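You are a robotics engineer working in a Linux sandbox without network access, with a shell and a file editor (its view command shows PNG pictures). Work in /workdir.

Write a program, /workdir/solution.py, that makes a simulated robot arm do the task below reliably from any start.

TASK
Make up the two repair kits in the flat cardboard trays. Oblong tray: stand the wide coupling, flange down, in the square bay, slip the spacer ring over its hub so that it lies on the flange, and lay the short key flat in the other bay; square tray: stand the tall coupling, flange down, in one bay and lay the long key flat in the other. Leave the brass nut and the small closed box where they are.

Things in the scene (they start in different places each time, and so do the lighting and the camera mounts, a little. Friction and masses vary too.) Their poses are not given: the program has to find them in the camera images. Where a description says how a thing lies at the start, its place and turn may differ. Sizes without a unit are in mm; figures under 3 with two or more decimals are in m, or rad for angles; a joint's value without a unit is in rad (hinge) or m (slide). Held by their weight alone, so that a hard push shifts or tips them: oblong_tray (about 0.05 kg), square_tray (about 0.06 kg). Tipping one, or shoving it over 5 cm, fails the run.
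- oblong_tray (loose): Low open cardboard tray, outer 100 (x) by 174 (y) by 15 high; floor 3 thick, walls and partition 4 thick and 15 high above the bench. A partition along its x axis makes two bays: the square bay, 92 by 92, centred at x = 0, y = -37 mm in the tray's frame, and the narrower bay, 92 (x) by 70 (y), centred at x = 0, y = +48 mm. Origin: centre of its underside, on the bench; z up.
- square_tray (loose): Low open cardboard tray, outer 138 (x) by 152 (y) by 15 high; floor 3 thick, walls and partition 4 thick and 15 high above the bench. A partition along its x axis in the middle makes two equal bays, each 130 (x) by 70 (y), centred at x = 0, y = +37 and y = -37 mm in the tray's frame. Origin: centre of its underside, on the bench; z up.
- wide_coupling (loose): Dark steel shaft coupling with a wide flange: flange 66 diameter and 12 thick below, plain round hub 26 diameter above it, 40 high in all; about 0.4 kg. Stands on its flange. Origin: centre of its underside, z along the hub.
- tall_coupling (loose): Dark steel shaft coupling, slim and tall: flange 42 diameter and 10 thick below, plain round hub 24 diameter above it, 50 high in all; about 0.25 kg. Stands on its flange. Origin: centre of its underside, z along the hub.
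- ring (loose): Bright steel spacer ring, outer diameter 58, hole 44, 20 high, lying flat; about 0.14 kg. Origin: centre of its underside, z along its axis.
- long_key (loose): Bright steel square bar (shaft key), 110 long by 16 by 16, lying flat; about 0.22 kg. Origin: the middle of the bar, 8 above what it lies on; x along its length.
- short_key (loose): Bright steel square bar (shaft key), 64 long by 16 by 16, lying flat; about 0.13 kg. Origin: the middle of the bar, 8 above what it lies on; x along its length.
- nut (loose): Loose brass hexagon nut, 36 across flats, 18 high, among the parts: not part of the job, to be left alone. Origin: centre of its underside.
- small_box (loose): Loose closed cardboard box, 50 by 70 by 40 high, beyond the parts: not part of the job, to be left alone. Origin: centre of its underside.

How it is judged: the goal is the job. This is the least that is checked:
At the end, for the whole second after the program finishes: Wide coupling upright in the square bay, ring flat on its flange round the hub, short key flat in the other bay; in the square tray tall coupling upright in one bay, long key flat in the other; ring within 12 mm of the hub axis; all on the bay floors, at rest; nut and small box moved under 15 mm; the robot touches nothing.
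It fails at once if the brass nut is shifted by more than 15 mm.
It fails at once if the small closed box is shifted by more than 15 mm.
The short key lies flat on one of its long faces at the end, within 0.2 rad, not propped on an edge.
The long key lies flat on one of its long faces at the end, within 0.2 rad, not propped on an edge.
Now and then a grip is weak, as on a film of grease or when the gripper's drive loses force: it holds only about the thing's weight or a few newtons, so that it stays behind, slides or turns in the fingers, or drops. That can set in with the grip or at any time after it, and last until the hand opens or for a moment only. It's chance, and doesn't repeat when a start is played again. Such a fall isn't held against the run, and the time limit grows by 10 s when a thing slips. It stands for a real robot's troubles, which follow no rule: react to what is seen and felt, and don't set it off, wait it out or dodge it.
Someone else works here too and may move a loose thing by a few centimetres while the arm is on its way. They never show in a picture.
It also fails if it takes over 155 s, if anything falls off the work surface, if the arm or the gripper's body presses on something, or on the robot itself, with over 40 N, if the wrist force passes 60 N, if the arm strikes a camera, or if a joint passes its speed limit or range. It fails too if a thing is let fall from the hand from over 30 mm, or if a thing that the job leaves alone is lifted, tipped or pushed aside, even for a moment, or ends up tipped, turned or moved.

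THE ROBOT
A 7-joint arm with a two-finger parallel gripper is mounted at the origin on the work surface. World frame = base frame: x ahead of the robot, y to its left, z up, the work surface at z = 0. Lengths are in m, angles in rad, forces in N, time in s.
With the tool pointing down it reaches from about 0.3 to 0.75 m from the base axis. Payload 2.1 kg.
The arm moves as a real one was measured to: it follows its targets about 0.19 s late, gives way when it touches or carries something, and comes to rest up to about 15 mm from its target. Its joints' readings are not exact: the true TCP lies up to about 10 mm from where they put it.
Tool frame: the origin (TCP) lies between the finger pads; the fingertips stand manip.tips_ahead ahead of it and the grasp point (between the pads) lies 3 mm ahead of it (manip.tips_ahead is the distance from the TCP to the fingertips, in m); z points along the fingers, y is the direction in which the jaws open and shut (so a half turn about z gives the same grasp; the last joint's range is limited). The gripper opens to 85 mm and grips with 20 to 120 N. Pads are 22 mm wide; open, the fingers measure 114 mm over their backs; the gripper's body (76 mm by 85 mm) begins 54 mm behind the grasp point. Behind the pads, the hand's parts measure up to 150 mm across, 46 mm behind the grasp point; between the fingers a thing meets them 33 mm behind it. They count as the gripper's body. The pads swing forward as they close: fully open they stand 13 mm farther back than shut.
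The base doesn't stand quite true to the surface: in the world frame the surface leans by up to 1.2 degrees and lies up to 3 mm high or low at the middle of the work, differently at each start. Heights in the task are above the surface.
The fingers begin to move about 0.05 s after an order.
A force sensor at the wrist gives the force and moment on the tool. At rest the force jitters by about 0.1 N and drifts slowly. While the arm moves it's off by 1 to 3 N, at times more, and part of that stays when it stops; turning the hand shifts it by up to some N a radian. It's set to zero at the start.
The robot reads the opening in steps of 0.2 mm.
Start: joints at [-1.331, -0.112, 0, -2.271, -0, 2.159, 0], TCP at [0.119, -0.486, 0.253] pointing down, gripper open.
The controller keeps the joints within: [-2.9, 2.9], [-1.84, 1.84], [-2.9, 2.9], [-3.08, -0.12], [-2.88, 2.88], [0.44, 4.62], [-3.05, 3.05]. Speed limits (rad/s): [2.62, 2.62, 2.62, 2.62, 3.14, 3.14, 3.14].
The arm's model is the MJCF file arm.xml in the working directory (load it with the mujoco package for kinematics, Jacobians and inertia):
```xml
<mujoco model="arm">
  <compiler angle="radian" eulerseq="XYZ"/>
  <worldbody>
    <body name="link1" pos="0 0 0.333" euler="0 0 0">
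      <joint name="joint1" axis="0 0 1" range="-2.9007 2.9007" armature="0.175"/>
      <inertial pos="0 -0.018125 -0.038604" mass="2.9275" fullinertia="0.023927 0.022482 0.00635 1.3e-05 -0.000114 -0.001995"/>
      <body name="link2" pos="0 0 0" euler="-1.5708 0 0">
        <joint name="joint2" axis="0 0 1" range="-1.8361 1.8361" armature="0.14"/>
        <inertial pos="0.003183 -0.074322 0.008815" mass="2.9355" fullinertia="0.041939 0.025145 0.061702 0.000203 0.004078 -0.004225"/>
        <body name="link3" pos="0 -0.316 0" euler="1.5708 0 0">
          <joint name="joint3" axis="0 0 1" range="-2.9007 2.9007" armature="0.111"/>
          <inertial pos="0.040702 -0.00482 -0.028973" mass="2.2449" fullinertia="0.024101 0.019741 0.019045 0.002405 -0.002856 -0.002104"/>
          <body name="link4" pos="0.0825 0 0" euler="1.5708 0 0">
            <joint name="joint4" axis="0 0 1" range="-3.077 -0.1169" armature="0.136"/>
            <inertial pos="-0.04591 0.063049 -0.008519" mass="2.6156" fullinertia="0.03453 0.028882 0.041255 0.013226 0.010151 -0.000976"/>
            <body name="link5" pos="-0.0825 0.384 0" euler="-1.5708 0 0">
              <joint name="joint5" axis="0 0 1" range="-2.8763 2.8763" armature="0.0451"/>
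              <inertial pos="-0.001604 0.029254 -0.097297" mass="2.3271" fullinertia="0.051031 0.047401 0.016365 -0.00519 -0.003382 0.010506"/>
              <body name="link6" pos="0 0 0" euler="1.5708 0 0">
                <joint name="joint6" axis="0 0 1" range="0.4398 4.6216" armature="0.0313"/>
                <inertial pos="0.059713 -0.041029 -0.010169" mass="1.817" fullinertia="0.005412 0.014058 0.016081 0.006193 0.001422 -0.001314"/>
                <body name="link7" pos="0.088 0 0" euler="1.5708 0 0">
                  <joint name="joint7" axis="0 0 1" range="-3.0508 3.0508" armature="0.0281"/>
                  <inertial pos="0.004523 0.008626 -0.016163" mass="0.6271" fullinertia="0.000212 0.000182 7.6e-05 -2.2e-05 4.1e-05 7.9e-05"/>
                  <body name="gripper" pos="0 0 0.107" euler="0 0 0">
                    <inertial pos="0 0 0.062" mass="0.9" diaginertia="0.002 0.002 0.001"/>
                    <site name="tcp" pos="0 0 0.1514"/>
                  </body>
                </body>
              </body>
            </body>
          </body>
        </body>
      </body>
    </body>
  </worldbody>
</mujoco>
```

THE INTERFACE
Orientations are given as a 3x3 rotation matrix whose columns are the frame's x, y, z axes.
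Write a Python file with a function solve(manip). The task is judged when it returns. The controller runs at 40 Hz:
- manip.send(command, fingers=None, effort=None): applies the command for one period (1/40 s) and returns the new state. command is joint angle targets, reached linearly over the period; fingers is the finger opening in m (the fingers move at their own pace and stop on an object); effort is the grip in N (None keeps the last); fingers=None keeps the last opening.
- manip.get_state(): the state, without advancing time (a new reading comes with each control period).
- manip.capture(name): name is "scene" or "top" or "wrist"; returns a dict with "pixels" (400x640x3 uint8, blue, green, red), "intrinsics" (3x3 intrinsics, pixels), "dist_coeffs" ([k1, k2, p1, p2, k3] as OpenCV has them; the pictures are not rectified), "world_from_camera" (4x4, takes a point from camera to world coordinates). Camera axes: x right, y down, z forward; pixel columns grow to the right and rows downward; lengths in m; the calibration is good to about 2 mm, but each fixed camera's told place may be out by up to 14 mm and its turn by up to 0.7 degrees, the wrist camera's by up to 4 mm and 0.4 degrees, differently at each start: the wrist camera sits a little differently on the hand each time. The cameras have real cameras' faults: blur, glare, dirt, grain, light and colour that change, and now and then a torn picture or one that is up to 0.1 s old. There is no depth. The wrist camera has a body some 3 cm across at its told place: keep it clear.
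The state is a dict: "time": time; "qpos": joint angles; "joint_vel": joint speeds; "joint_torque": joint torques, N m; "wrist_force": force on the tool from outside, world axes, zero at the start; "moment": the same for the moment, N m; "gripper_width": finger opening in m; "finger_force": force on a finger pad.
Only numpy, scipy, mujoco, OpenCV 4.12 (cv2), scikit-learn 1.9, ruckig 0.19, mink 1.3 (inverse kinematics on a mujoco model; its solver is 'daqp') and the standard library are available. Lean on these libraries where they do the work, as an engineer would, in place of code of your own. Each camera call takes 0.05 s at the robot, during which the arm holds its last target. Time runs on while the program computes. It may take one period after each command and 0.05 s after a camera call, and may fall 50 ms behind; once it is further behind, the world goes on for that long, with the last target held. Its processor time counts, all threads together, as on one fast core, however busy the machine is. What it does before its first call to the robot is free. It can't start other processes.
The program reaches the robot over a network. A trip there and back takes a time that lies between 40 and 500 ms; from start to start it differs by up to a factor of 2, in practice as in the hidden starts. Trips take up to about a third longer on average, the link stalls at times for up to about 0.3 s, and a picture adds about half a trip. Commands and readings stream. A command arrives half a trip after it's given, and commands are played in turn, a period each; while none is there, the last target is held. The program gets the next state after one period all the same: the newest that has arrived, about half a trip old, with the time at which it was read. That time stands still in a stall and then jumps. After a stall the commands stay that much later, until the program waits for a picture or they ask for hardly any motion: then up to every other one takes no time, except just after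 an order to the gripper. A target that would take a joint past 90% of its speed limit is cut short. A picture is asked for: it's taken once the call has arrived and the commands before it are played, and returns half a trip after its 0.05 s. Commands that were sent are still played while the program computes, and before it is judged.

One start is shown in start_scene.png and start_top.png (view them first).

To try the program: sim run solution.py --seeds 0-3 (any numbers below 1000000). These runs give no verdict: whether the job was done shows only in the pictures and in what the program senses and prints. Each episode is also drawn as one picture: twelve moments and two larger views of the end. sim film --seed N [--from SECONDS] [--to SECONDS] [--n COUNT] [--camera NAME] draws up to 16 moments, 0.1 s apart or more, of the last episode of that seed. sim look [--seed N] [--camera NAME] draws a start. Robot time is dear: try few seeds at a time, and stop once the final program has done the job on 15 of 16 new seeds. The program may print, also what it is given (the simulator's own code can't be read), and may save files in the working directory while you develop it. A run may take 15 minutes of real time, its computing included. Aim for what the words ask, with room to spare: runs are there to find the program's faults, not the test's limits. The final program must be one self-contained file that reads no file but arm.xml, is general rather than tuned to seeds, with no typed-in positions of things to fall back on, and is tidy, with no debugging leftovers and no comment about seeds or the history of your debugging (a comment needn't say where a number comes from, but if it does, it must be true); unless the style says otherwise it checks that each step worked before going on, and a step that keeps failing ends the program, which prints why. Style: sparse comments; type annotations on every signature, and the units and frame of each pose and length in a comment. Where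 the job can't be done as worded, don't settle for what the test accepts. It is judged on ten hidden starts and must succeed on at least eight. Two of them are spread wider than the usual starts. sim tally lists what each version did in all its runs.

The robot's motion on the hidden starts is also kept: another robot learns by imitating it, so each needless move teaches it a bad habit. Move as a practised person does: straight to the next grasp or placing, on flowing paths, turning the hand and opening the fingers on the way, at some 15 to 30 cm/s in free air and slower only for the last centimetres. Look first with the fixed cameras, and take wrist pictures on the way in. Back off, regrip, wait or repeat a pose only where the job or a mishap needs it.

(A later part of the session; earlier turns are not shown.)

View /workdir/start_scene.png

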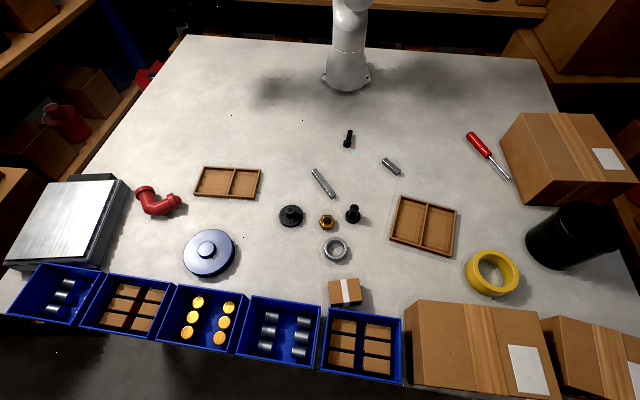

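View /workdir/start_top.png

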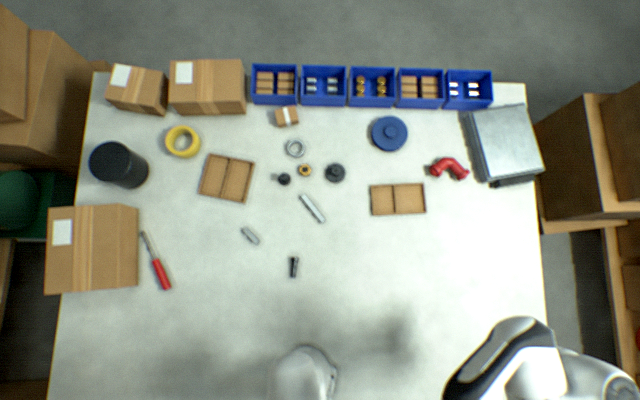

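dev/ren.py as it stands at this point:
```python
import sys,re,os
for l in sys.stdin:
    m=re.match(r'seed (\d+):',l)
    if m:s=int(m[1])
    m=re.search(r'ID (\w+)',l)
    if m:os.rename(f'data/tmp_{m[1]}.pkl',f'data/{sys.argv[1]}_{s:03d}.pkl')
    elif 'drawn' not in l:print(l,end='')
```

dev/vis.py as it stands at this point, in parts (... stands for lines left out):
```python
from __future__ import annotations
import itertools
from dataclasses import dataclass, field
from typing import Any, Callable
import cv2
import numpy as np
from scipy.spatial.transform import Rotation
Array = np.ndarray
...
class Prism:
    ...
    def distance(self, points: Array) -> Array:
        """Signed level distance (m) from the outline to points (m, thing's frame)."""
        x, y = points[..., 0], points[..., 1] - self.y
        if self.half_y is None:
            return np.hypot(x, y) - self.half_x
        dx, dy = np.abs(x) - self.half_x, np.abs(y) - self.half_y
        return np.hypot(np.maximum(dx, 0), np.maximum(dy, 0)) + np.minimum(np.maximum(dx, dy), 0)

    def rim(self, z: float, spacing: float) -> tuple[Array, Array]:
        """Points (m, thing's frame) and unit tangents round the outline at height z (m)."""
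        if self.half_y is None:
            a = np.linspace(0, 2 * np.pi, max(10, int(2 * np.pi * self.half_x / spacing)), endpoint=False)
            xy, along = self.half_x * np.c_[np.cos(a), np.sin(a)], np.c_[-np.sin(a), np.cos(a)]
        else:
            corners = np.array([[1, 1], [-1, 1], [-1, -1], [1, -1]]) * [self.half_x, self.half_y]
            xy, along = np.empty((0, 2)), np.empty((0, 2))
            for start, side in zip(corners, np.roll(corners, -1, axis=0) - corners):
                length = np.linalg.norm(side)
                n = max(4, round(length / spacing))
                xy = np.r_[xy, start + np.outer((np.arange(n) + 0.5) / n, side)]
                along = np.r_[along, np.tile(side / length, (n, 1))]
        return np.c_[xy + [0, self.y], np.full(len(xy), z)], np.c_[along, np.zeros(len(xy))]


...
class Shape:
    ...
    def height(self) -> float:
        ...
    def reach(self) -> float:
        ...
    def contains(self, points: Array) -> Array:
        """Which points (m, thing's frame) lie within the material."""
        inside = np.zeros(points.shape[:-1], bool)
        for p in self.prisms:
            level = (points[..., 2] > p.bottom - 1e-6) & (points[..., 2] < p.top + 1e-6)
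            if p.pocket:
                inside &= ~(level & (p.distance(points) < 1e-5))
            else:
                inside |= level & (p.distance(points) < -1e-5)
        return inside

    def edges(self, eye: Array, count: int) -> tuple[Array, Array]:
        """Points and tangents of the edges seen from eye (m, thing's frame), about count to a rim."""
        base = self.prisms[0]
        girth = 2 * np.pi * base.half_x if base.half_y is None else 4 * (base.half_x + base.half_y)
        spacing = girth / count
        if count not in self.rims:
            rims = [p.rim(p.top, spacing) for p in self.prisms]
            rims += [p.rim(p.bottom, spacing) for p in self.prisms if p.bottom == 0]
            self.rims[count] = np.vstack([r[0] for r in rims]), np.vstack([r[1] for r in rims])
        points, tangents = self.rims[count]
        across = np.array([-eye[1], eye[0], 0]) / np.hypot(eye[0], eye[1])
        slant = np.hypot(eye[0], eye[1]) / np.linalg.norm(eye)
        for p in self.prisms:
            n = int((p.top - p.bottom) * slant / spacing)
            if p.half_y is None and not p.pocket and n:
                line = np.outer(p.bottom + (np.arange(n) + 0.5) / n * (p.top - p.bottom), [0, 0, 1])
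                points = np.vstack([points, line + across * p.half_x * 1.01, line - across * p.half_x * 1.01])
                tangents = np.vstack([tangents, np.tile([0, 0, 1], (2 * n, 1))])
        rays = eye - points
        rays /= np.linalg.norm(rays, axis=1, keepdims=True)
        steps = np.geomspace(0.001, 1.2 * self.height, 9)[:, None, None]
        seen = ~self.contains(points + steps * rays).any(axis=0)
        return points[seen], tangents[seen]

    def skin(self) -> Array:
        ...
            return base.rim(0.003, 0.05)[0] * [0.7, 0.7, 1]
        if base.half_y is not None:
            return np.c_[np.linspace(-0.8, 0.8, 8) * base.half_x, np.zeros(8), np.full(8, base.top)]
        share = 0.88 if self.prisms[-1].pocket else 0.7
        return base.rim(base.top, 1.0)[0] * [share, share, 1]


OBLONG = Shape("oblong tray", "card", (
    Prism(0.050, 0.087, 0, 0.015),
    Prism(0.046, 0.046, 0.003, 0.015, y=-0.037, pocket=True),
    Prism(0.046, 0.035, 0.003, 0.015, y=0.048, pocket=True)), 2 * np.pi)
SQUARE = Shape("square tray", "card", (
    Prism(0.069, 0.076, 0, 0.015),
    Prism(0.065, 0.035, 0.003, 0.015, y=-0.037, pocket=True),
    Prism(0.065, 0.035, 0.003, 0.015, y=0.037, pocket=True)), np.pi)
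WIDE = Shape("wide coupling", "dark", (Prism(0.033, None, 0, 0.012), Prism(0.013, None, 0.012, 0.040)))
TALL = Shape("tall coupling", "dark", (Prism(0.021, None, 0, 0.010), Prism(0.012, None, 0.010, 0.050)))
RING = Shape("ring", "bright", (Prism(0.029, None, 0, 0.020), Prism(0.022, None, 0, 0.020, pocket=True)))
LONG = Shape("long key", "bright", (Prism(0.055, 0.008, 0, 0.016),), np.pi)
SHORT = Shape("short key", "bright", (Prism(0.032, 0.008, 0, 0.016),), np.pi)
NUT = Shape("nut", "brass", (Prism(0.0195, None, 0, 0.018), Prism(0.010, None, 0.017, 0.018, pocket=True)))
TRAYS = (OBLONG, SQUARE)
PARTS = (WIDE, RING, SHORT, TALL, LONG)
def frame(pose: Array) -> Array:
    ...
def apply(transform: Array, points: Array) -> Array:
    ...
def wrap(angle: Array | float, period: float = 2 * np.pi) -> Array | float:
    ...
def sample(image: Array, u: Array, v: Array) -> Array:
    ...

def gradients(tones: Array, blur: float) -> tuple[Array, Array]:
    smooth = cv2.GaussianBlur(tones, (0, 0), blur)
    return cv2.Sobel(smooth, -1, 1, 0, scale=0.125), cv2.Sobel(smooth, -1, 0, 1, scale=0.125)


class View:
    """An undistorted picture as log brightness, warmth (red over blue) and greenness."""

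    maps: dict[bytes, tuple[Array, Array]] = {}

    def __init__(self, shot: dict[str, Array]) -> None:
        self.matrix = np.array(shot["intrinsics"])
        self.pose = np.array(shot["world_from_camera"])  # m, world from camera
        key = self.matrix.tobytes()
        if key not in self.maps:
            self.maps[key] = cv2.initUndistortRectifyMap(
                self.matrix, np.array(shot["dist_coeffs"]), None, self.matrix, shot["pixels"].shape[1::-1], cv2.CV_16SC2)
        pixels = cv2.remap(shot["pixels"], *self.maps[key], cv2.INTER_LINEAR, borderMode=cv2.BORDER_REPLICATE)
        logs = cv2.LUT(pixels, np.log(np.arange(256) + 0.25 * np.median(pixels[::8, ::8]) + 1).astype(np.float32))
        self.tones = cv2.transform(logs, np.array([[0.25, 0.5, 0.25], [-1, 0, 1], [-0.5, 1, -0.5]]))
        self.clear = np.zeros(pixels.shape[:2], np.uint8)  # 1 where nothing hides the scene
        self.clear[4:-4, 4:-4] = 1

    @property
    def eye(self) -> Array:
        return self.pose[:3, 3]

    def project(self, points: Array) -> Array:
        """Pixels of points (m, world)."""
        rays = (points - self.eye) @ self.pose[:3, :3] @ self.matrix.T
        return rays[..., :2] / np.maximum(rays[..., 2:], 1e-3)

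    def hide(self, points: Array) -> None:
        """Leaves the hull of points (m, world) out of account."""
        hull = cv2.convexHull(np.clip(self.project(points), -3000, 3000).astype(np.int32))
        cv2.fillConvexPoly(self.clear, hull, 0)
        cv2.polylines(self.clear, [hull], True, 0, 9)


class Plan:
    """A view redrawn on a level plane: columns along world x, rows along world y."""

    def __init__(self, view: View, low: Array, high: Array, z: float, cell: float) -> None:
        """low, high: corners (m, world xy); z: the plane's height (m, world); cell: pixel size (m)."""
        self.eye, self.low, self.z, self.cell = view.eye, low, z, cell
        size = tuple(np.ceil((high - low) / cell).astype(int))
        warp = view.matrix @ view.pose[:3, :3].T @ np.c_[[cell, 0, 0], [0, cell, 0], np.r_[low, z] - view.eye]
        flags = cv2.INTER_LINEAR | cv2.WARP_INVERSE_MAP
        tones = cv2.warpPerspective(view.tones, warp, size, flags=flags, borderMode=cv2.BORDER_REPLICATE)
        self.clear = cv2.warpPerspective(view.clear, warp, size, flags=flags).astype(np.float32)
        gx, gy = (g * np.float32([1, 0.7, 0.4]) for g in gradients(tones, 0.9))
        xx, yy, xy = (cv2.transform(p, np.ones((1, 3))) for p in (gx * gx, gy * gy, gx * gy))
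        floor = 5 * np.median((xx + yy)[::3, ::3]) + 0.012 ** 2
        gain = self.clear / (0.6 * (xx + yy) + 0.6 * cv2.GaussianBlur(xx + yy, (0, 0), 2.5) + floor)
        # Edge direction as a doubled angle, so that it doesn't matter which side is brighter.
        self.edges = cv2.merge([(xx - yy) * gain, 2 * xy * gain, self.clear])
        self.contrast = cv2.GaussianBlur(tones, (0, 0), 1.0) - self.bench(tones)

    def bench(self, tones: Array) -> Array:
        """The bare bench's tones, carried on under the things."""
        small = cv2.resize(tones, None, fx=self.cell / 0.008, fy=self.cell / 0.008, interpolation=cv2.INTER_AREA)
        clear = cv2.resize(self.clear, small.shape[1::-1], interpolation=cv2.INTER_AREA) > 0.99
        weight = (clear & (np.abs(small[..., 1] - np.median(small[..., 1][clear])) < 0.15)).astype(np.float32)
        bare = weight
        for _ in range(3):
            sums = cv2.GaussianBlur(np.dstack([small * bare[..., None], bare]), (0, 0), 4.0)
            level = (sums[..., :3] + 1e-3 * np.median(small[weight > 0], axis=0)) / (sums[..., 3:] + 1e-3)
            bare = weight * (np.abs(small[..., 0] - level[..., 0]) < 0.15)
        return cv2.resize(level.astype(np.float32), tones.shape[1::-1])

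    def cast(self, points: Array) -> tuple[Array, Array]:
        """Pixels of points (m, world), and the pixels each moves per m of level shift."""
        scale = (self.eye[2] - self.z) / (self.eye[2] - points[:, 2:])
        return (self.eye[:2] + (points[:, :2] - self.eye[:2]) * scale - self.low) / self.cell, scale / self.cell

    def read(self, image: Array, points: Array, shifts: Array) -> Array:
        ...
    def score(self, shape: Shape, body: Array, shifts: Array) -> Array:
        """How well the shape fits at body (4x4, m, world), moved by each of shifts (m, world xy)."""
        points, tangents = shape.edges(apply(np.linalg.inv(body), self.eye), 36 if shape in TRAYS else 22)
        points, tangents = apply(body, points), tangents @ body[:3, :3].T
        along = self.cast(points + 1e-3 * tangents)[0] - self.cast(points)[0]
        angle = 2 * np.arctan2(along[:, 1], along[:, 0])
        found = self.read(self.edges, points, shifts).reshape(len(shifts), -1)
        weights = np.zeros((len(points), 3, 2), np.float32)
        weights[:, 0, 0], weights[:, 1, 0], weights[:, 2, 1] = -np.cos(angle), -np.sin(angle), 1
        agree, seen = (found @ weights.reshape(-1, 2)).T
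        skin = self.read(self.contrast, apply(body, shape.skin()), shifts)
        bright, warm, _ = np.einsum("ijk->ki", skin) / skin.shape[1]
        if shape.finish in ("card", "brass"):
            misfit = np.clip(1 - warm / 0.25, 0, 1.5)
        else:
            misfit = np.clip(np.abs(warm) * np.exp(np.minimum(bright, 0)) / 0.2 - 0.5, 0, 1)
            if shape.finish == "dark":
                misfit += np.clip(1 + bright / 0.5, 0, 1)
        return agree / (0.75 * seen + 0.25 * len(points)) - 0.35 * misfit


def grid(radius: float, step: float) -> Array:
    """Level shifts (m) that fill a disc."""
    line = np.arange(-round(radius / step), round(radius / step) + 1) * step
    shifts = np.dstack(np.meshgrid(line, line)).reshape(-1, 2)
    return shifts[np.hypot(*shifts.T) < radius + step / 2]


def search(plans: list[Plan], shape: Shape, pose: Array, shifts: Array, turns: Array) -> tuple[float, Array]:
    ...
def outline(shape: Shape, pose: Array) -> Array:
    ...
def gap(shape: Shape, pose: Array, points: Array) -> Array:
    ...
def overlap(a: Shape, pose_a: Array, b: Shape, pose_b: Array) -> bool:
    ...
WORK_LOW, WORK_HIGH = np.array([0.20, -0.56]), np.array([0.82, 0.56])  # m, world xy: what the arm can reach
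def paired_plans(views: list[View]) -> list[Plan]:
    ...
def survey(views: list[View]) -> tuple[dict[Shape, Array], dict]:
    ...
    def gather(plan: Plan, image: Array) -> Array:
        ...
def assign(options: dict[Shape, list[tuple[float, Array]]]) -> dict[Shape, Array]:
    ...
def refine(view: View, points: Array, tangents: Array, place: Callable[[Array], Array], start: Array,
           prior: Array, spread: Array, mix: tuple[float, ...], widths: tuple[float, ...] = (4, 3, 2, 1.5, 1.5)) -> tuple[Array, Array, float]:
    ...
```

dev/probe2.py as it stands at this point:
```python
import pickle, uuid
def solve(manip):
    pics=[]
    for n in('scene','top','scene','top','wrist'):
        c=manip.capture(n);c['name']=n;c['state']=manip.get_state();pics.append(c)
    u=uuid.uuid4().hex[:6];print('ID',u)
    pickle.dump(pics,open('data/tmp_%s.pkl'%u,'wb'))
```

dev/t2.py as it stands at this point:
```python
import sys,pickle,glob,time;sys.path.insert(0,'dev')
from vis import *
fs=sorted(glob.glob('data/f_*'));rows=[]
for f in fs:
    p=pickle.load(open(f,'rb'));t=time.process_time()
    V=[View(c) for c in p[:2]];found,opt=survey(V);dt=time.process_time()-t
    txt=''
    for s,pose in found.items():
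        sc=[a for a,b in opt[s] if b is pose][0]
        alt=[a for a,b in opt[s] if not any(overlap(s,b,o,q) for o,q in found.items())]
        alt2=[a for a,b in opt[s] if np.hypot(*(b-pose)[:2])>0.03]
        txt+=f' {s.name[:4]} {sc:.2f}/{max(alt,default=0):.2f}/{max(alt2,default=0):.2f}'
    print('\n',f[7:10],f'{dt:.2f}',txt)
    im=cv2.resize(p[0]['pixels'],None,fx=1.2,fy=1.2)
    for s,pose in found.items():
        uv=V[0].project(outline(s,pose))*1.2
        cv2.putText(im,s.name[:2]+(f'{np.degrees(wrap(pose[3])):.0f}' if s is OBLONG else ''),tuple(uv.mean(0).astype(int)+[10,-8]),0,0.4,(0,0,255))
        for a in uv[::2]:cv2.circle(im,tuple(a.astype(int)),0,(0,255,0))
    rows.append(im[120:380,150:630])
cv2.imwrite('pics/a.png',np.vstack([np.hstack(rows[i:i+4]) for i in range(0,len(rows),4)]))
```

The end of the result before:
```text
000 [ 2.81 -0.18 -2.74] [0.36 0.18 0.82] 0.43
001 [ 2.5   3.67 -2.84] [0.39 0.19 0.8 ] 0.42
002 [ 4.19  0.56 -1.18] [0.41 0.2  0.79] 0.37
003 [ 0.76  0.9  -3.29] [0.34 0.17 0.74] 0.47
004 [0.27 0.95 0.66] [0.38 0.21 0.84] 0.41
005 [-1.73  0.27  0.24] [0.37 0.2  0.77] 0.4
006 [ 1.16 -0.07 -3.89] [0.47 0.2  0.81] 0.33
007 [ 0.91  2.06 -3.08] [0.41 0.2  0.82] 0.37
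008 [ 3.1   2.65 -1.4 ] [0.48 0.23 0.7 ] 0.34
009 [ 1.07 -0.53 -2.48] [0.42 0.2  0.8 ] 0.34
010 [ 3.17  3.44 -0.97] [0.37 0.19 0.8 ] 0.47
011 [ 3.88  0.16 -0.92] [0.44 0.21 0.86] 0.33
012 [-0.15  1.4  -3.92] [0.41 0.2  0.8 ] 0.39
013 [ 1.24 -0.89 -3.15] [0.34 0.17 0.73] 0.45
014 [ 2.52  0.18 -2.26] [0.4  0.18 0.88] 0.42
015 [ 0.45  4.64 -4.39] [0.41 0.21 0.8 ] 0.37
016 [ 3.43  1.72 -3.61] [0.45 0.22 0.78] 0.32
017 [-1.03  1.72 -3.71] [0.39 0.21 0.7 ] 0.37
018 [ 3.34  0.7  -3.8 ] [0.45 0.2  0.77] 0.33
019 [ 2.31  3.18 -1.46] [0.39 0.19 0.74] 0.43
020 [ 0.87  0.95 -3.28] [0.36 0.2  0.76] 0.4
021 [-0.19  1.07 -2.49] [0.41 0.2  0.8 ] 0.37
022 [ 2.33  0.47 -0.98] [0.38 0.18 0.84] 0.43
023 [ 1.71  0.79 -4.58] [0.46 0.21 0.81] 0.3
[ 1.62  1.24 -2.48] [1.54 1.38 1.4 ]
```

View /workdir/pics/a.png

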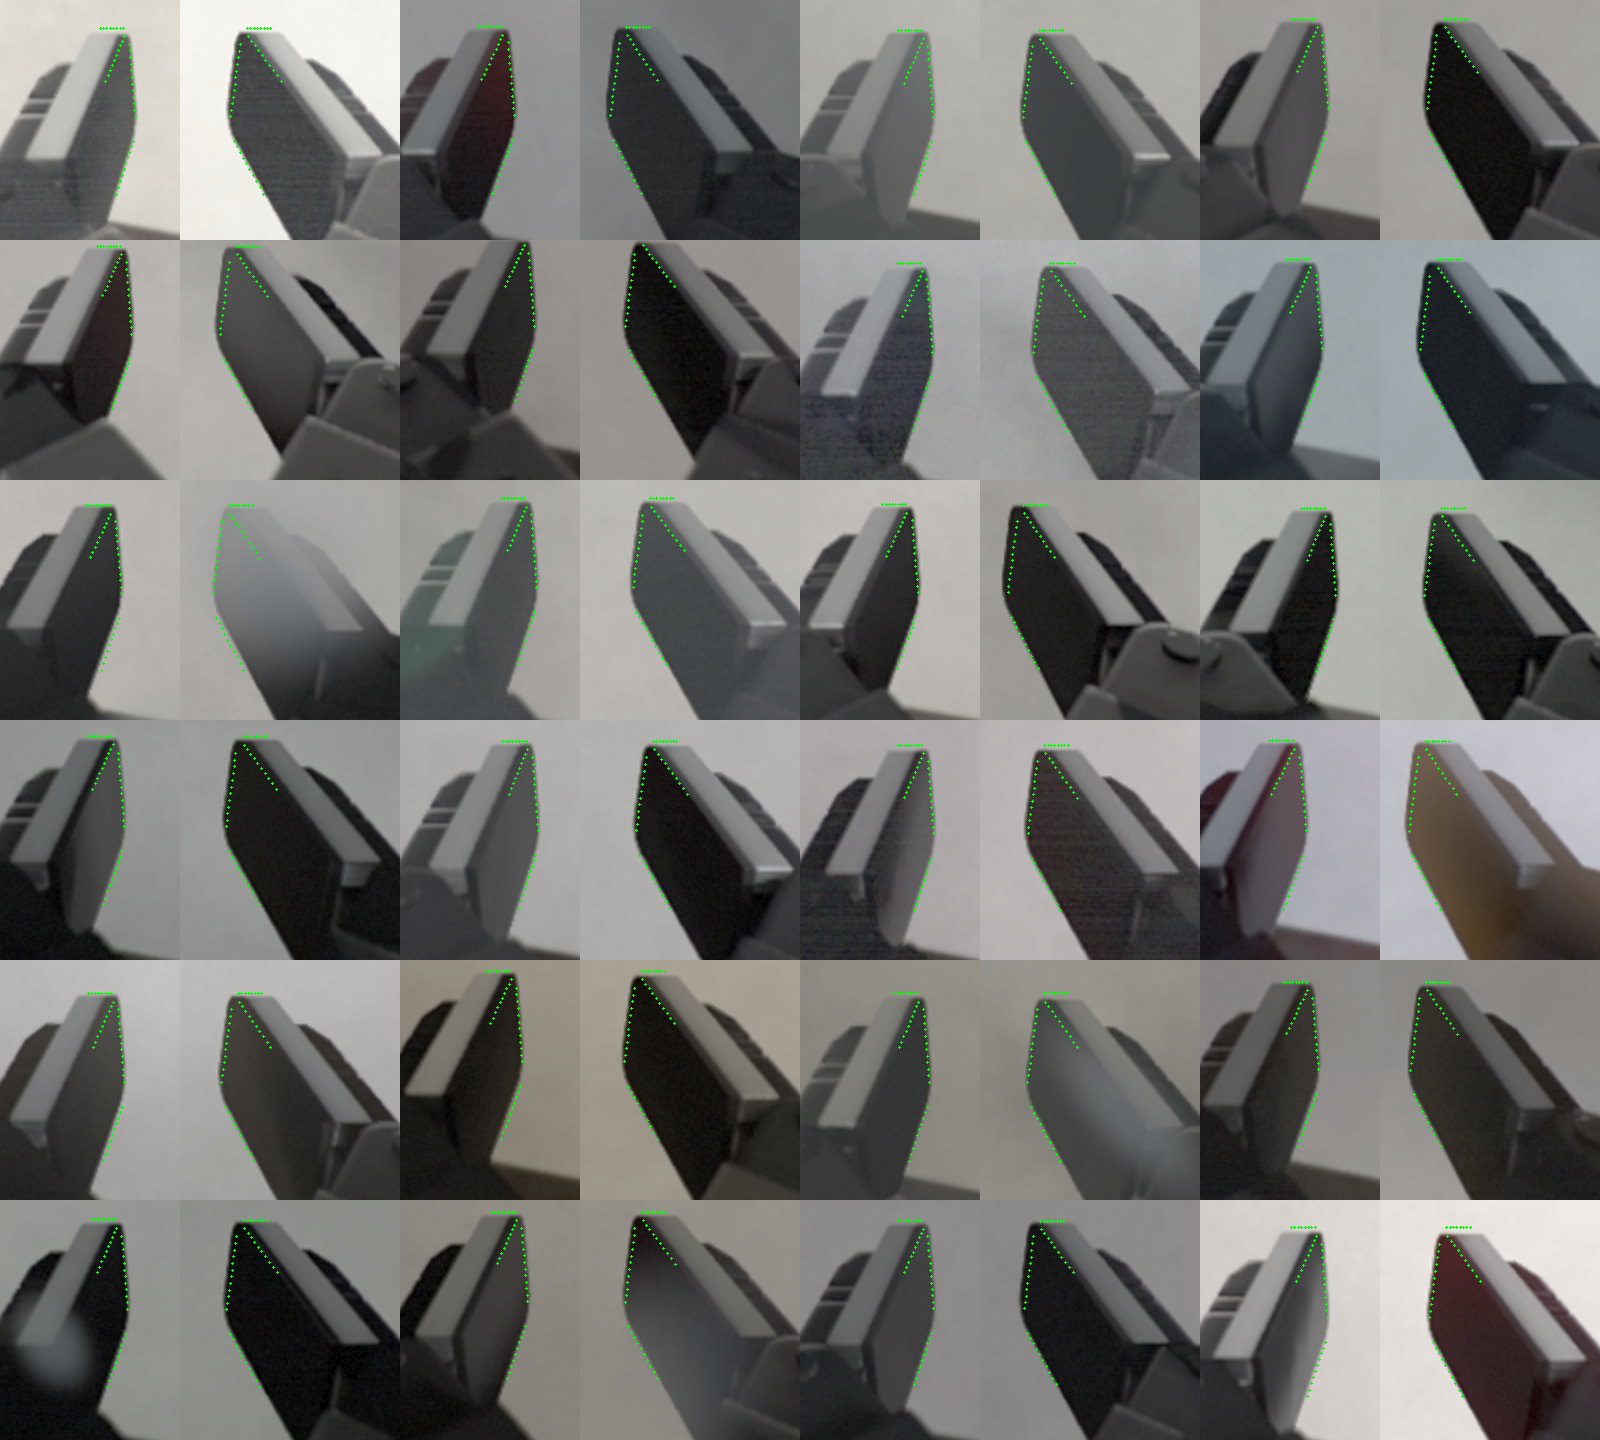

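```bash
cd /workdir; cat >> dev/d2.py <<'E'
print('fixed gains')
def r2(y):
    x=x0.copy();x[0]=y[0];x[19:]=y[1:];return res(x)
r=least_squares(r2,np.r_[0.1,np.zeros(7)],loss='soft_l1',f_scale=0.05);print(r.x,r.fun.reshape(-1,7).std(0))
x=x0.copy();x[0]=r.x[0];p=res(x,True)-MA
for j in range(7):
    for sg in(1,-1):
        k=ok&(v[:,j]*sg>0.02)
        if k.sum()>5:print(j+1,sg,np.polyfit(v[k,j],p[k,j],1),np.median(p[k,j]),np.median((u-MA)[k,j]))
E
python dev/d2.py | sed -n '/fixed/,$p'; python -c "
import ruckig;print([a for a in dir(ruckig.InputParameter) if a[0]!='_'],[a for a in dir(ruckig.OutputParameter) if a[0]!='_'])"
```

```text
fixed gains
[ 0.125 -0.131  0.274  0.085  0.074 -0.005 -0.014 -0.038] [0.29  0.22  0.275 0.086 0.032 0.026 0.097]
1 1 [1.231 0.562] 0.8901098666609432 0.6922282672965505
1 -1 [ 1.306 -0.962] -1.172921759816136 -0.8600108253550216
2 1 [1.115 0.964] 1.1649661692810431 1.2628862451557072
2 -1 [ 1.502 -1.186] -1.5017688570170789 -0.8698456068784992
3 -1 [ 0.186 -0.547] -0.5532006759371576 -0.508576715094455
4 1 [0.394 0.1  ] 0.1624247919969934 0.2161286059973655
4 -1 [ 0.547 -1.369] -1.4697690601074265 -1.3892545176207065
6 1 [-0.08   0.623] 0.6034924297380553 0.5943058936477505
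6 -1 [ 0.121 -0.954] -0.9681578809561413 -0.9721210072080504
7 1 [0.215 0.387] 0.4585783922523777 0.35154548384068457
7 -1 [ 0.232 -0.313] -0.33906373288505826 -0.3712914812030276
Traceback (most recent call last):
  File "<string>", line 2, in <module>
    import ruckig;print([a for a in dir(ruckig.InputParameter) if a[0]!='_'],[a for a in dir(ruckig.OutputParameter) if a[0]!='_'])
    ^^^^^^^^^^^^^
ImportError: libstdc++.so.6: cannot open shared object file: No such file or directory
```

```bash
cd /workdir; python -c "
import numpy, mujoco, cv2, mink
import ruckig;print([a for a in dir(ruckig.InputParameter) if a[0]!='_'],[a for a in dir(ruckig.OutputParameter) if a[0]!='_'])"; python -c "
import numpy
import ruckig;print('ok')"
```

```text
['control_interface', 'current_acceleration', 'current_position', 'current_velocity', 'degrees_of_freedom', 'duration_discretization', 'enabled', 'intermediate_positions', 'interrupt_calculation_duration', 'max_acceleration', 'max_jerk', 'max_position', 'max_velocity', 'min_acceleration', 'min_position', 'min_velocity', 'minimum_duration', 'per_dof_control_interface', 'per_dof_synchronization', 'per_section_max_acceleration', 'per_section_max_jerk', 'per_section_max_position', 'per_section_max_velocity', 'per_section_min_acceleration', 'per_section_min_position', 'per_section_min_velocity', 'per_section_minimum_duration', 'synchronization', 'target_acceleration', 'target_position', 'target_velocity', 'validate'] ['calculation_duration', 'degrees_of_freedom', 'did_section_change', 'new_acceleration', 'new_calculation', 'new_jerk', 'new_position', 'new_section', 'new_velocity', 'pass_to_input', 'time', 'trajectory', 'was_calculation_interrupted']
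ok
```

```bash
cd /workdir; cat > solution.py <<'E'
"""Makes up two repair kits in their cardboard trays.

The fixed cameras give the layout. A wrist picture on each way down gives the exact pose, by fitting
the thing's edges. Grip width and the height of touch-down tell whether a step worked.

Lengths are in m, angles in rad, forces in N. A "pose" is an upright (x, y, z, yaw) in the world
frame as the arm's joint readings give it; a thing's origin is the centre of its underside.
"""
from __future__ import annotations

from dataclasses import dataclass, field
from typing import Any, Callable, Iterable

import cv2
import mink
import mujoco
import numpy as np
import ruckig

Array = np.ndarray
cv2.setNumThreads(1)


class Mishap(Exception):
    """A step went wrong and may be tried again."""


class Failure(Exception):
    """The job can't go on."""


def frame(pose: Array) -> Array:
    """4x4 (m) of an upright pose."""
    c, s = np.cos(pose[3]), np.sin(pose[3])
    return np.array([[c, -s, 0, pose[0]], [s, c, 0, pose[1]], [0, 0, 1, pose[2]], [0, 0, 0, 1]])


def apply(transform: Array, points: Array) -> Array:
    return points @ transform[:3, :3].T + transform[:3, 3]


def wrap(angle: float, period: float = 2 * np.pi) -> float:
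    return (angle + period / 2) % period - period / 2


def apart(a: Array, b: Array) -> float:
    """Level distance (m) between two poses or points."""
    return float(np.hypot(a[0] - b[0], a[1] - b[1]))


# ---------------------------------------------------------------- the things


@dataclass(frozen=True)
class Prism:
    """Upright cylinder or box, solid or a pocket (m, thing's frame)."""

    half_x: float
    half_y: float | None  # None for a cylinder of radius half_x
    bottom: float
    top: float
    y: float = 0.0
    pocket: bool = False

    def distance(self, points: Array) -> Array:
        """Signed level distance (m) from the outline to points (m, thing's frame)."""
        x, y = points[..., 0], points[..., 1] - self.y
        if self.half_y is None:
            return np.hypot(x, y) - self.half_x
        dx, dy = np.abs(x) - self.half_x, np.abs(y) - self.half_y
        return np.hypot(np.maximum(dx, 0), np.maximum(dy, 0)) + np.minimum(np.maximum(dx, dy), 0)

    def rim(self, z: float, spacing: float) -> tuple[Array, Array]:
        """Points (m, thing's frame) and unit tangents round the outline at height z (m)."""
        if self.half_y is None:
            a = np.linspace(0, 2 * np.pi, max(10, int(2 * np.pi * self.half_x / spacing)), endpoint=False)
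            xy, along = self.half_x * np.c_[np.cos(a), np.sin(a)], np.c_[-np.sin(a), np.cos(a)]
        else:
            corners = np.array([[1, 1], [-1, 1], [-1, -1], [1, -1]]) * [self.half_x, self.half_y]
            xy, along = np.empty((0, 2)), np.empty((0, 2))
            for start, side in zip(corners, np.roll(corners, -1, axis=0) - corners):
                length = np.linalg.norm(side)
                n = max(4, round(length / spacing))
                xy = np.r_[xy, start + np.outer((np.arange(n) + 0.5) / n, side)]
                along = np.r_[along, np.tile(side / length, (n, 1))]
        return np.c_[xy + [0, self.y], np.full(len(xy), z)], np.c_[along, np.zeros(len(xy))]


@dataclass(eq=False)
class Shape:
    """A thing's body (m, thing's frame); the first prism is its foot."""

    name: str
    finish: str  # card, brass, dark or bright
    prisms: tuple[Prism, ...]
    period: float = 0.0  # rad of yaw after which it looks the same; 0 if it is round
    rims: dict[int, tuple[Array, Array]] = field(default_factory=dict)

    def __post_init__(self) -> None:
        foot = self.prisms[0]
        self.height = max(p.top for p in self.prisms)
        self.reach = float(np.hypot(foot.half_x, foot.half_y or 0.0))
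        self.foot = foot.rim(0.0, 0.005)[0]
        self.crest = np.vstack([p.rim(p.top, 0.005)[0] for p in self.prisms])
        if self.finish == "card":
            self.skin = foot.rim(0.003, 0.05)[0] * [0.85, 0.85, 1]
        elif foot.half_y is not None:
            self.skin = np.c_[np.linspace(-0.8, 0.8, 8) * foot.half_x, np.zeros(8), np.full(8, foot.top)]
        else:
            share = 0.88 if self.prisms[-1].pocket else 0.7
            self.skin = foot.rim(foot.top, 1.0)[0] * [share, share, 1]

    def gap(self, pose: Array, points: Array) -> Array:
        """Signed level distance (m) from the foot at pose to points (m, world)."""
        return self.prisms[0].distance((points - pose[:3]) @ frame(pose)[:3, :3])

    def contains(self, points: Array) -> Array:
        """Which points (m, thing's frame) lie within the material."""
        inside = np.zeros(points.shape[:-1], bool)
        for p in self.prisms:
            level = (points[..., 2] > p.bottom - 1e-6) & (points[..., 2] < p.top + 1e-6)
            if p.pocket:
                inside &= ~(level & (p.distance(points) < 1e-5))
            else:
                inside |= level & (p.distance(points) < -1e-5)
        return inside

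    def edges(self, eye: Array, count: int) -> tuple[Array, Array]:
        """Points and tangents of the edges seen from eye (m, thing's frame), about count to a rim."""
        foot = self.prisms[0]
        spacing = (2 * np.pi * foot.half_x if foot.half_y is None else 4 * (foot.half_x + foot.half_y)) / count
        if count not in self.rims:
            rims = [p.rim(p.top, spacing) for p in self.prisms]
            rims += [p.rim(0.0, spacing) for p in self.prisms if p.bottom == 0]
            self.rims[count] = np.vstack([r[0] for r in rims]), np.vstack([r[1] for r in rims])
        points, tangents = self.rims[count]
        aside = np.hypot(eye[0], eye[1]) + 1e-9
        for p in self.prisms:
            n = int((p.top - p.bottom) * aside / np.linalg.norm(eye) / spacing)
            if p.half_y is None and not p.pocket and n:
                axis = np.outer(p.bottom + (np.arange(n) + 0.5) / n * (p.top - p.bottom), [0, 0, 1])
                flank = np.array([-eye[1], eye[0], 0]) / aside * p.half_x * 1.01
                points = np.vstack([points, axis + flank, axis - flank])
                tangents = np.vstack([tangents, np.tile([0, 0, 1], (2 * n, 1))])
        rays = eye - points
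        rays /= np.linalg.norm(rays, axis=1, keepdims=True)
        steps = self.height * 1.2 * 0.62 ** np.arange(9)[:, None, None]
        seen = ~self.contains(points + steps * rays).any(axis=0)
        return points[seen], tangents[seen]


@dataclass(frozen=True)
class Grip:
    """How a part is held."""

    width: float  # m between the pads
    opening: float  # m between the pads on the way in
    tips: float  # m from the part's underside up to the fingertips
    mass: float  # kg


FLOOR, WALL = 0.003, 0.015  # m above the bench
OBLONG = Shape("oblong tray", "card", (
    Prism(0.050, 0.087, 0, WALL),
    Prism(0.046, 0.046, FLOOR, WALL, y=-0.037, pocket=True),
    Prism(0.046, 0.035, FLOOR, WALL, y=0.048, pocket=True)), 2 * np.pi)
SQUARE = Shape("square tray", "card", (
    Prism(0.069, 0.076, 0, WALL),
    Prism(0.065, 0.035, FLOOR, WALL, y=-0.037, pocket=True),
    Prism(0.065, 0.035, FLOOR, WALL, y=0.037, pocket=True)), np.pi)
WIDE = Shape("wide coupling", "dark", (Prism(0.033, None, 0, 0.012), Prism(0.013, None, 0.012, 0.040)))
TALL = Shape("tall coupling", "dark", (Prism(0.021, None, 0, 0.010), Prism(0.012, None, 0.010, 0.050)))
RING = Shape("ring", "bright", (Prism(0.029, None, 0, 0.020), Prism(0.022, None, 0, 0.020, pocket=True)))
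LONG = Shape("long key", "bright", (Prism(0.055, 0.008, 0, 0.016),), np.pi)
SHORT = Shape("short key", "bright", (Prism(0.032, 0.008, 0, 0.016),), np.pi)
NUT = Shape("nut", "brass", (Prism(0.0195, None, 0, 0.018), Prism(0.010, None, 0.017, 0.018, pocket=True)))
TRAYS = (OBLONG, SQUARE)
GRIPS = {
    WIDE: Grip(0.026, 0.054, 0.019, 0.40),
    RING: Grip(0.058, 0.084, 0.005, 0.14),
    SHORT: Grip(0.016, 0.042, 0.004, 0.13),
    TALL: Grip(0.024, 0.052, 0.024, 0.25),
    LONG: Grip(0.016, 0.042, 0.004, 0.22),
}
SMALL = (*GRIPS, NUT)
CLUTTER_HEIGHT = 0.045  # m, assumed for whatever isn't modelled


def overlap(a: Shape, pose_a: Array, b: Shape, pose_b: Array, margin: float = 0.002) -> bool:
    """Whether the feet of two things come within margin (m) of each other."""
    if apart(pose_a, pose_b) > a.reach + b.reach + margin:
        return False
    return min(a.gap(pose_a, apply(frame(pose_b), b.foot)).min(),
               b.gap(pose_b, apply(frame(pose_a), a.foot)).min()) < margin


# ---------------------------------------------------------------- vision


def sample(image: Array, u: Array, v: Array) -> Array:
    return cv2.remap(image, np.asarray(u, np.float32), np.asarray(v, np.float32), cv2.INTER_LINEAR)


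def disc(radius: float, step: float) -> Array:
    """Level shifts (m) that fill a disc."""
    line = np.arange(-round(radius / step), round(radius / step) + 1) * step
    shifts = np.dstack(np.meshgrid(line, line)).reshape(-1, 2)
    return shifts[np.hypot(*shifts.T) < radius + step / 2]


class View:
    """An undistorted picture as log brightness, warmth (red over blue) and greenness."""

    maps: dict[bytes, tuple[Array, Array]] = {}

    def __init__(self, shot: dict[str, Array]) -> None:
        self.matrix = np.array(shot["intrinsics"])
        self.pose = np.array(shot["world_from_camera"])  # 4x4, m
        key = self.matrix.tobytes()
        if key not in self.maps:
            self.maps[key] = cv2.initUndistortRectifyMap(
                self.matrix, np.array(shot["dist_coeffs"]), None, self.matrix, shot["pixels"].shape[1::-1], cv2.CV_16SC2)
        pixels = cv2.remap(shot["pixels"], *self.maps[key], cv2.INTER_LINEAR, borderMode=cv2.BORDER_REPLICATE)
        logs = np.log(np.arange(256) + 0.25 * np.median(pixels[::8, ::8]) + 1).astype(np.float32)
        self.tones = cv2.transform(cv2.LUT(pixels, logs), np.array([[0.25, 0.5, 0.25], [-1, 0, 1], [-0.5, 1, -0.5]]))
        self.clear = np.zeros(pixels.shape[:2], np.uint8)  # 1 where nothing hides the scene
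        self.clear[4:-4, 4:-4] = 1

    @property
    def eye(self) -> Array:
        return self.pose[:3, 3]

    def project(self, points: Array) -> Array:
        """Pixels of points (m, world)."""
        rays = (points - self.eye) @ self.pose[:3, :3] @ self.matrix.T
        return rays[..., :2] / np.maximum(rays[..., 2:], 1e-3)

    def hide(self, points: Array) -> None:
        """Leaves the hull of points (m, world) out of account."""
        hull = cv2.convexHull(np.clip(self.project(points), -3000, 3000).astype(np.int32))
        cv2.fillConvexPoly(self.clear, hull, 0)
        cv2.polylines(self.clear, [hull], True, 0, 9)

    def fit(self, edges: tuple[Array, Array], place: Callable[[Array], Array], start: Array, spread: Array,
            mix: tuple[float, ...], widths: tuple[float, ...] = (4, 3, 2, 1.5, 1.5)) -> tuple[Array, Array, float]:
        """Lays edges (m, own frame) on the picture's; place maps the unknowns to a 4x4 (m, world).

        Gives the unknowns, their standard errors and the share of edge found. spread is how far each
        may stray from start, mix weighs the three tones, widths are the capture ranges in pixels.
        """
        points, tangents = edges
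        values = np.array(start, float)
        steps = np.arange(-3 * widths[0] - 1, 3 * widths[0] + 2)
        for width in widths:
            pixels = self.project(apply(place(values), points))
            along = self.project(apply(place(values), points + 1e-4 * tangents)) - pixels
            along /= np.linalg.norm(along, axis=1, keepdims=True) + 1e-9
            normals = along[:, ::-1] * [1, -1]
            line = (pixels[:, None] + steps[:, None] * normals[:, None]).transpose(2, 0, 1)
            profile = sum(sample(self.tones, *(line + k * along.T[..., None])) for k in range(-2, 3)) / 5
            slope = cv2.Sobel(profile, -1, 1, 0, ksize=1, scale=0.5)
            slope = cv2.GaussianBlur(np.linalg.norm(slope * np.float32(mix), axis=2), (5, 1), 0.8)
            left, middle, right = slope[:, :-2], slope[:, 1:-1], slope[:, 2:]
            clear = sample(self.clear, *line[..., 1:-1]) > 0
            peaks = (middle > left) & (middle >= right) & clear
            offsets = steps[1:-1] + 0.5 * (right - left) * peaks / np.maximum(2 * middle - left - right, 1e-9)
            pick = np.arange(len(points)), (peaks * middle * np.exp(-0.5 * (offsets / width) ** 2)).argmax(axis=1)
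            seen = clear[:, clear.shape[1] // 2]
            miss, strength = offsets[pick], middle[pick] * peaks[pick] * seen
            weights = strength ** 2 / (strength ** 2 + 0.012 ** 2) / (1 + (miss / width) ** 2) ** 2
            jacobian = np.array([((self.project(apply(place(values + d), points)) - pixels) * normals).sum(axis=1)
                                 for d in 1e-5 * np.eye(len(values))]).T / 1e-5
            weighted = jacobian.T * weights * (20 / len(points))
            covariance = np.linalg.inv(weighted @ jacobian + np.diag(spread ** -2.0))
            values = values + covariance @ (weighted @ miss + (start - values) / spread ** 2)
        return values, np.sqrt(np.diag(covariance)), float(weights.sum() / max(seen.sum(), 0.2 * len(seen)))


class Plan:
    """A view redrawn on a level plane: columns along world x, rows along world y."""

    def __init__(self, view: View, low: Array, high: Array, z: float, cell: float) -> None:
        """low, high: corners (m, world xy); z: the plane's height (m, world); cell: pixel size (m)."""
        self.eye, self.low, self.z, self.cell = view.eye, low, z, cell
        size = tuple(np.ceil((high - low) / cell).astype(int))
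        warp = view.matrix @ view.pose[:3, :3].T @ np.c_[[cell, 0, 0], [0, cell, 0], np.r_[low, z] - view.eye]
        flags = cv2.INTER_LINEAR | cv2.WARP_INVERSE_MAP
        finer = cell * view.matrix[0, 0] / (view.eye[2] - z)
        source = cv2.blur(view.tones, (3, 3)) if finer > 1.5 else view.tones
        tones = cv2.warpPerspective(source, warp, size, flags=flags, borderMode=cv2.BORDER_REPLICATE)
        self.clear = cv2.warpPerspective(view.clear, warp, size, flags=flags).astype(np.float32)
        smooth = cv2.GaussianBlur(tones, (0, 0), 0.9)
        gx, gy = cv2.Sobel(smooth, -1, 1, 0, scale=0.125), cv2.Sobel(smooth, -1, 0, 1, scale=0.125)
        xx, yy, xy = (cv2.transform(p, np.array([[1, 0.5, 0.15]])) for p in (gx * gx, gy * gy, gx * gy))
        energy = xx + yy
        grain = 5 * np.median(energy[::3, ::3]) + 0.012 ** 2
        gain = self.clear / (0.6 * energy + 0.6 * cv2.GaussianBlur(energy, (0, 0), 2.5) + grain)
        # Directions as doubled angles, so that it doesn't matter which side of an edge is brighter.
        self.edges = cv2.merge([(xx - yy) * gain, 2 * xy * gain, self.clear])
        self.contrast = (smooth - self.bench(tones)) * self.clear[..., None]

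    def bench(self, tones: Array) -> Array:
        """The bare bench's tones, carried on under the things."""
        small = cv2.resize(tones, None, fx=self.cell / 0.008, fy=self.cell / 0.008, interpolation=cv2.INTER_AREA)
        clear = cv2.resize(self.clear, small.shape[1::-1], interpolation=cv2.INTER_AREA) > 0.99
        grey = clear & (np.abs(small[..., 1] - np.percentile(small[..., 1][clear], 30)) < 0.15)
        bare, usual = grey, np.median(small[grey], axis=0)
        for _ in range(3):
            sums = cv2.GaussianBlur(np.dstack([small * bare[..., None], bare]), (0, 0), 4.0)
            level = (sums[..., :3] + 1e-3 * usual) / (sums[..., 3:] + 1e-3)
            bare = grey & (np.abs(small[..., 0] - level[..., 0]) < 0.15)
        return cv2.resize(level, tones.shape[1::-1])

    def cast(self, points: Array) -> tuple[Array, Array]:
        """Pixels of points (m, world), and the pixels each moves per m of level shift."""
        scale = (self.eye[2] - self.z) / (self.eye[2] - points[:, 2:])
        return (self.eye[:2] + (points[:, :2] - self.eye[:2]) * scale - self.low) / self.cell, scale / self.cell

    def read(self, image: Array, points: Array, shifts: Array) -> Array:
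        """The image under points (m, world), a row for each of shifts (m, world xy)."""
        pixels, scale, shifts = (a.astype(np.float32) for a in (*self.cast(points), shifts))
        return sample(image, pixels[:, 0] + shifts[:, :1] * scale.T, pixels[:, 1] + shifts[:, 1:] * scale.T)

    def score(self, shape: Shape, body: Array, shifts: Array) -> Array:
        """How well the shape fits at body (4x4, m, world), moved by each of shifts (m, world xy)."""
        points, tangents = shape.edges((self.eye - body[:3, 3]) @ body[:3, :3], 36 if shape in TRAYS else 22)
        points, tangents = apply(body, points), tangents @ body[:3, :3].T
        along = self.cast(points + 1e-3 * tangents)[0] - self.cast(points)[0]
        angle = 2 * np.arctan2(along[:, 1], along[:, 0])
        weights = np.zeros((len(points), 3, 2), np.float32)
        weights[:, 0, 0], weights[:, 1, 0], weights[:, 2, 1] = -np.cos(angle), -np.sin(angle), 1
        agree, seen = (self.read(self.edges, points, shifts).reshape(len(shifts), -1) @ weights.reshape(-1, 2)).T
        skin = apply(body, shape.skin)
        shown = np.maximum(self.read(self.clear, skin, shifts).sum(axis=1), 1)
        bright, warm, _ = np.einsum("ijk->ki", self.read(self.contrast, skin, shifts)) / shown
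        if shape.finish in ("card", "brass"):
            misfit = np.clip(1 - warm / 0.25, 0, 1.5)
        else:
            misfit = np.clip(np.abs(warm) * np.exp(np.minimum(bright, 0)) / 0.2 - 0.5, 0, 1)
            if shape.finish == "dark":
                misfit += np.clip(1 + bright / 0.5, 0, 1)
        return agree / (0.75 * seen + 0.25 * len(points)) - 0.35 * misfit


Match = tuple[float, Array]  # score, pose


def search(plans: list[Plan], shape: Shape, pose: Array, shifts: Array, turns: Array, cost: Array | float = 0.0) -> Match:
    """The best match among pose moved by shifts (m, world xy), each at a cost, and turns (rad)."""
    turns = turns if shape.period else np.zeros(1)
    scores = np.array([sum(p.score(shape, frame(pose + [0, 0, 0, t]), shifts) for p in plans) for t in turns]) / len(plans)
    i, j = np.unravel_index((scores - cost).argmax(), scores.shape)
    return float(scores[i, j]), pose + np.r_[shifts[j], 0, turns[i]]


def assign(options: dict[Shape, list[Match]]) -> dict[Shape, Array]:
    """A pose for each shape, with the best total score and no overlaps."""
    best: list[tuple[float, dict[Shape, Array]]] = [(0.0, {})]
    for shape, matches in options.items():
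        grown = [(total + score, {**poses, shape: pose}) for total, poses in best for score, pose in matches
                 if score > 0.25 and not any(overlap(shape, pose, other, at) for other, at in poses.items())]
        best = sorted(grown + best, key=lambda g: -g[0])[:25]
    return best[0][1]


class Survey:
    """The layout as the two fixed cameras see it."""

    LOW, HIGH, CELL = np.array([0.20, -0.58]), np.array([0.82, 0.58]), 0.004  # m, world xy: within the arm's reach

    def __init__(self, views: list[View]) -> None:
        self.plans = [Plan(v, self.LOW, self.HIGH, 0.01, 0.002) for v in views]
        self.register()
        xy = np.dstack(np.meshgrid(*(np.arange(lo, hi, self.CELL) for lo, hi in zip(self.LOW, self.HIGH))))
        self.spots = np.dstack([xy, np.zeros(xy.shape[:2])])  # m, world
        places = [((xy - p.low) / p.cell).transpose(2, 0, 1) for p in self.plans]
        self.contrast = np.array([sample(p.contrast, *at) for p, at in zip(self.plans, places)])
        self.edges = np.array([sample(p.edges, *at)[..., :2] @ [1, 1j] for p, at in zip(self.plans, places)])
        self.tinted = np.linalg.norm(self.contrast[..., 1:], axis=3).min(axis=0) > 0.13
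        strength = cv2.blur(np.abs(self.edges).mean(axis=0), (3, 3))
        self.busy = cv2.morphologyEx(strength, cv2.MORPH_CLOSE, np.ones((7, 7))) > 0.25
        shades = [cv2.dilate(-c[..., 0], np.ones((3, 3))) for c in self.contrast]
        self.darkness = np.mean([s / np.percentile(s[self.busy & ~self.tinted], 97) for s in shades], axis=0)

    def register(self) -> None:
        """Shifts the two plans, whose cameras' told poses disagree, to meet half way."""
        marks = [cv2.GaussianBlur(np.tanh(2 * np.linalg.norm(p.contrast, axis=2)), (0, 0), 1.5) for p in self.plans]
        match = cv2.matchTemplate(marks[1][30:-30, :-20], marks[0][60:-60, 30:-50], cv2.TM_CCOEFF_NORMED)
        shift = (np.array(cv2.minMaxLoc(match)[3]) - 30) * self.plans[0].cell
        for plan, share in zip(self.plans, (0.5, -0.5)):
            plan.eye, plan.low = plan.eye + np.r_[share * shift, 0], plan.low + share * shift

    def polish(self, shape: Shape, pose: Array) -> Match:
        """Lets each camera settle on its own near pose, and takes the mean."""
        turns = np.array([-0.1, 0, 0.1]) * min(1, 0.04 / shape.reach)
        scores, poses = zip(*(search([p], shape, pose, disc(0.008, 0.002), turns) for p in self.plans))
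        return float(np.mean(scores)), np.mean(poses, axis=0)

    def trays(self) -> dict[Shape, Array]:
        warmth = np.clip(self.contrast[..., 1] / 0.25, 0, 1).mean(axis=0)
        card = cv2.GaussianBlur(cv2.erode(warmth, np.ones((7, 7)), borderValue=0), (0, 0), 8)
        options: dict[Shape, list[Match]] = {tray: [] for tray in TRAYS}
        while card.max() > 0.3:
            centre = self.spots.reshape(-1, 3)[card.argmax()]
            near = np.linalg.norm(self.spots - centre, axis=2) < 0.11
            card[near] = 0
            yaw = np.angle(np.sum(self.edges[:, near] ** 2)) / 4
            for tray in TRAYS:
                turns = np.arange(0, tray.period - 0.1, np.pi / 2)
                pose = search(self.plans, tray, np.r_[centre, yaw], disc(0.03, 0.003), turns)[1]
                options[tray].append(self.polish(tray, pose))
        return assign(options)

    def parts(self, shapes: Iterable[Shape], known: dict[Shape, Array]) -> dict[Shape, Array]:
        """Poses of shapes on the open bench, away from the known things."""
        free = self.busy & (np.linalg.norm(self.spots, axis=2) < 0.79)
        for shape, pose in known.items():
            free &= shape.gap(pose, self.spots) > 0.008
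        count, labels = cv2.connectedComponents(cv2.erode(free.astype(np.uint8), np.ones((3, 3)), borderValue=0))
        patches = []
        for label in range(1, count):
            blob = self.spots[labels == label]
            tiles = np.floor((blob - blob.min(axis=0)) / 0.13) @ [1, 100, 0]
            patches += [blob[tiles == tile] for tile in np.unique(tiles)]
        patches = [p for p in patches if len(p) >= 8]
        options = {}
        for shape in shapes:
            matches = sorted((m for patch in patches for m in self.peaks(shape, patch)), key=lambda m: -m[0])
            polished = [self.polish(shape, pose) for _, pose in matches[:10 if shape.period else 4]]
            options[shape] = [(score - self.doubt(shape, pose), pose) for score, pose in polished]
        self.options = options
        return assign(options)

    def peaks(self, shape: Shape, patch: Array) -> list[Match]:
        """Up to two distinct matches centred on a patch of spots (m, world)."""
        centre, matches = patch.mean(axis=0), []
        while len(matches) < 2 and len(patch):
            score, pose = search(self.plans, shape, np.r_[centre, 0], (patch - centre)[:, :2], np.arange(14) * np.pi / 14)
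            if score < 0.25:
                break
            matches.append((score, pose))
            patch = patch[np.linalg.norm(patch - pose[:3], axis=1) > 0.04]
        return matches

    def doubt(self, shape: Shape, pose: Array) -> float:
        """Penalty for a match that isn't set off from bare bench, or is too dark for bright steel."""
        near = np.abs(self.spots - pose[:3]).max(axis=2) < 0.085
        gap = shape.gap(pose, self.spots[near])
        darkness = self.darkness[near]
        doubt = 0.8 * self.tinted[near][(gap > 0.006) & (gap < 0.016)].mean()
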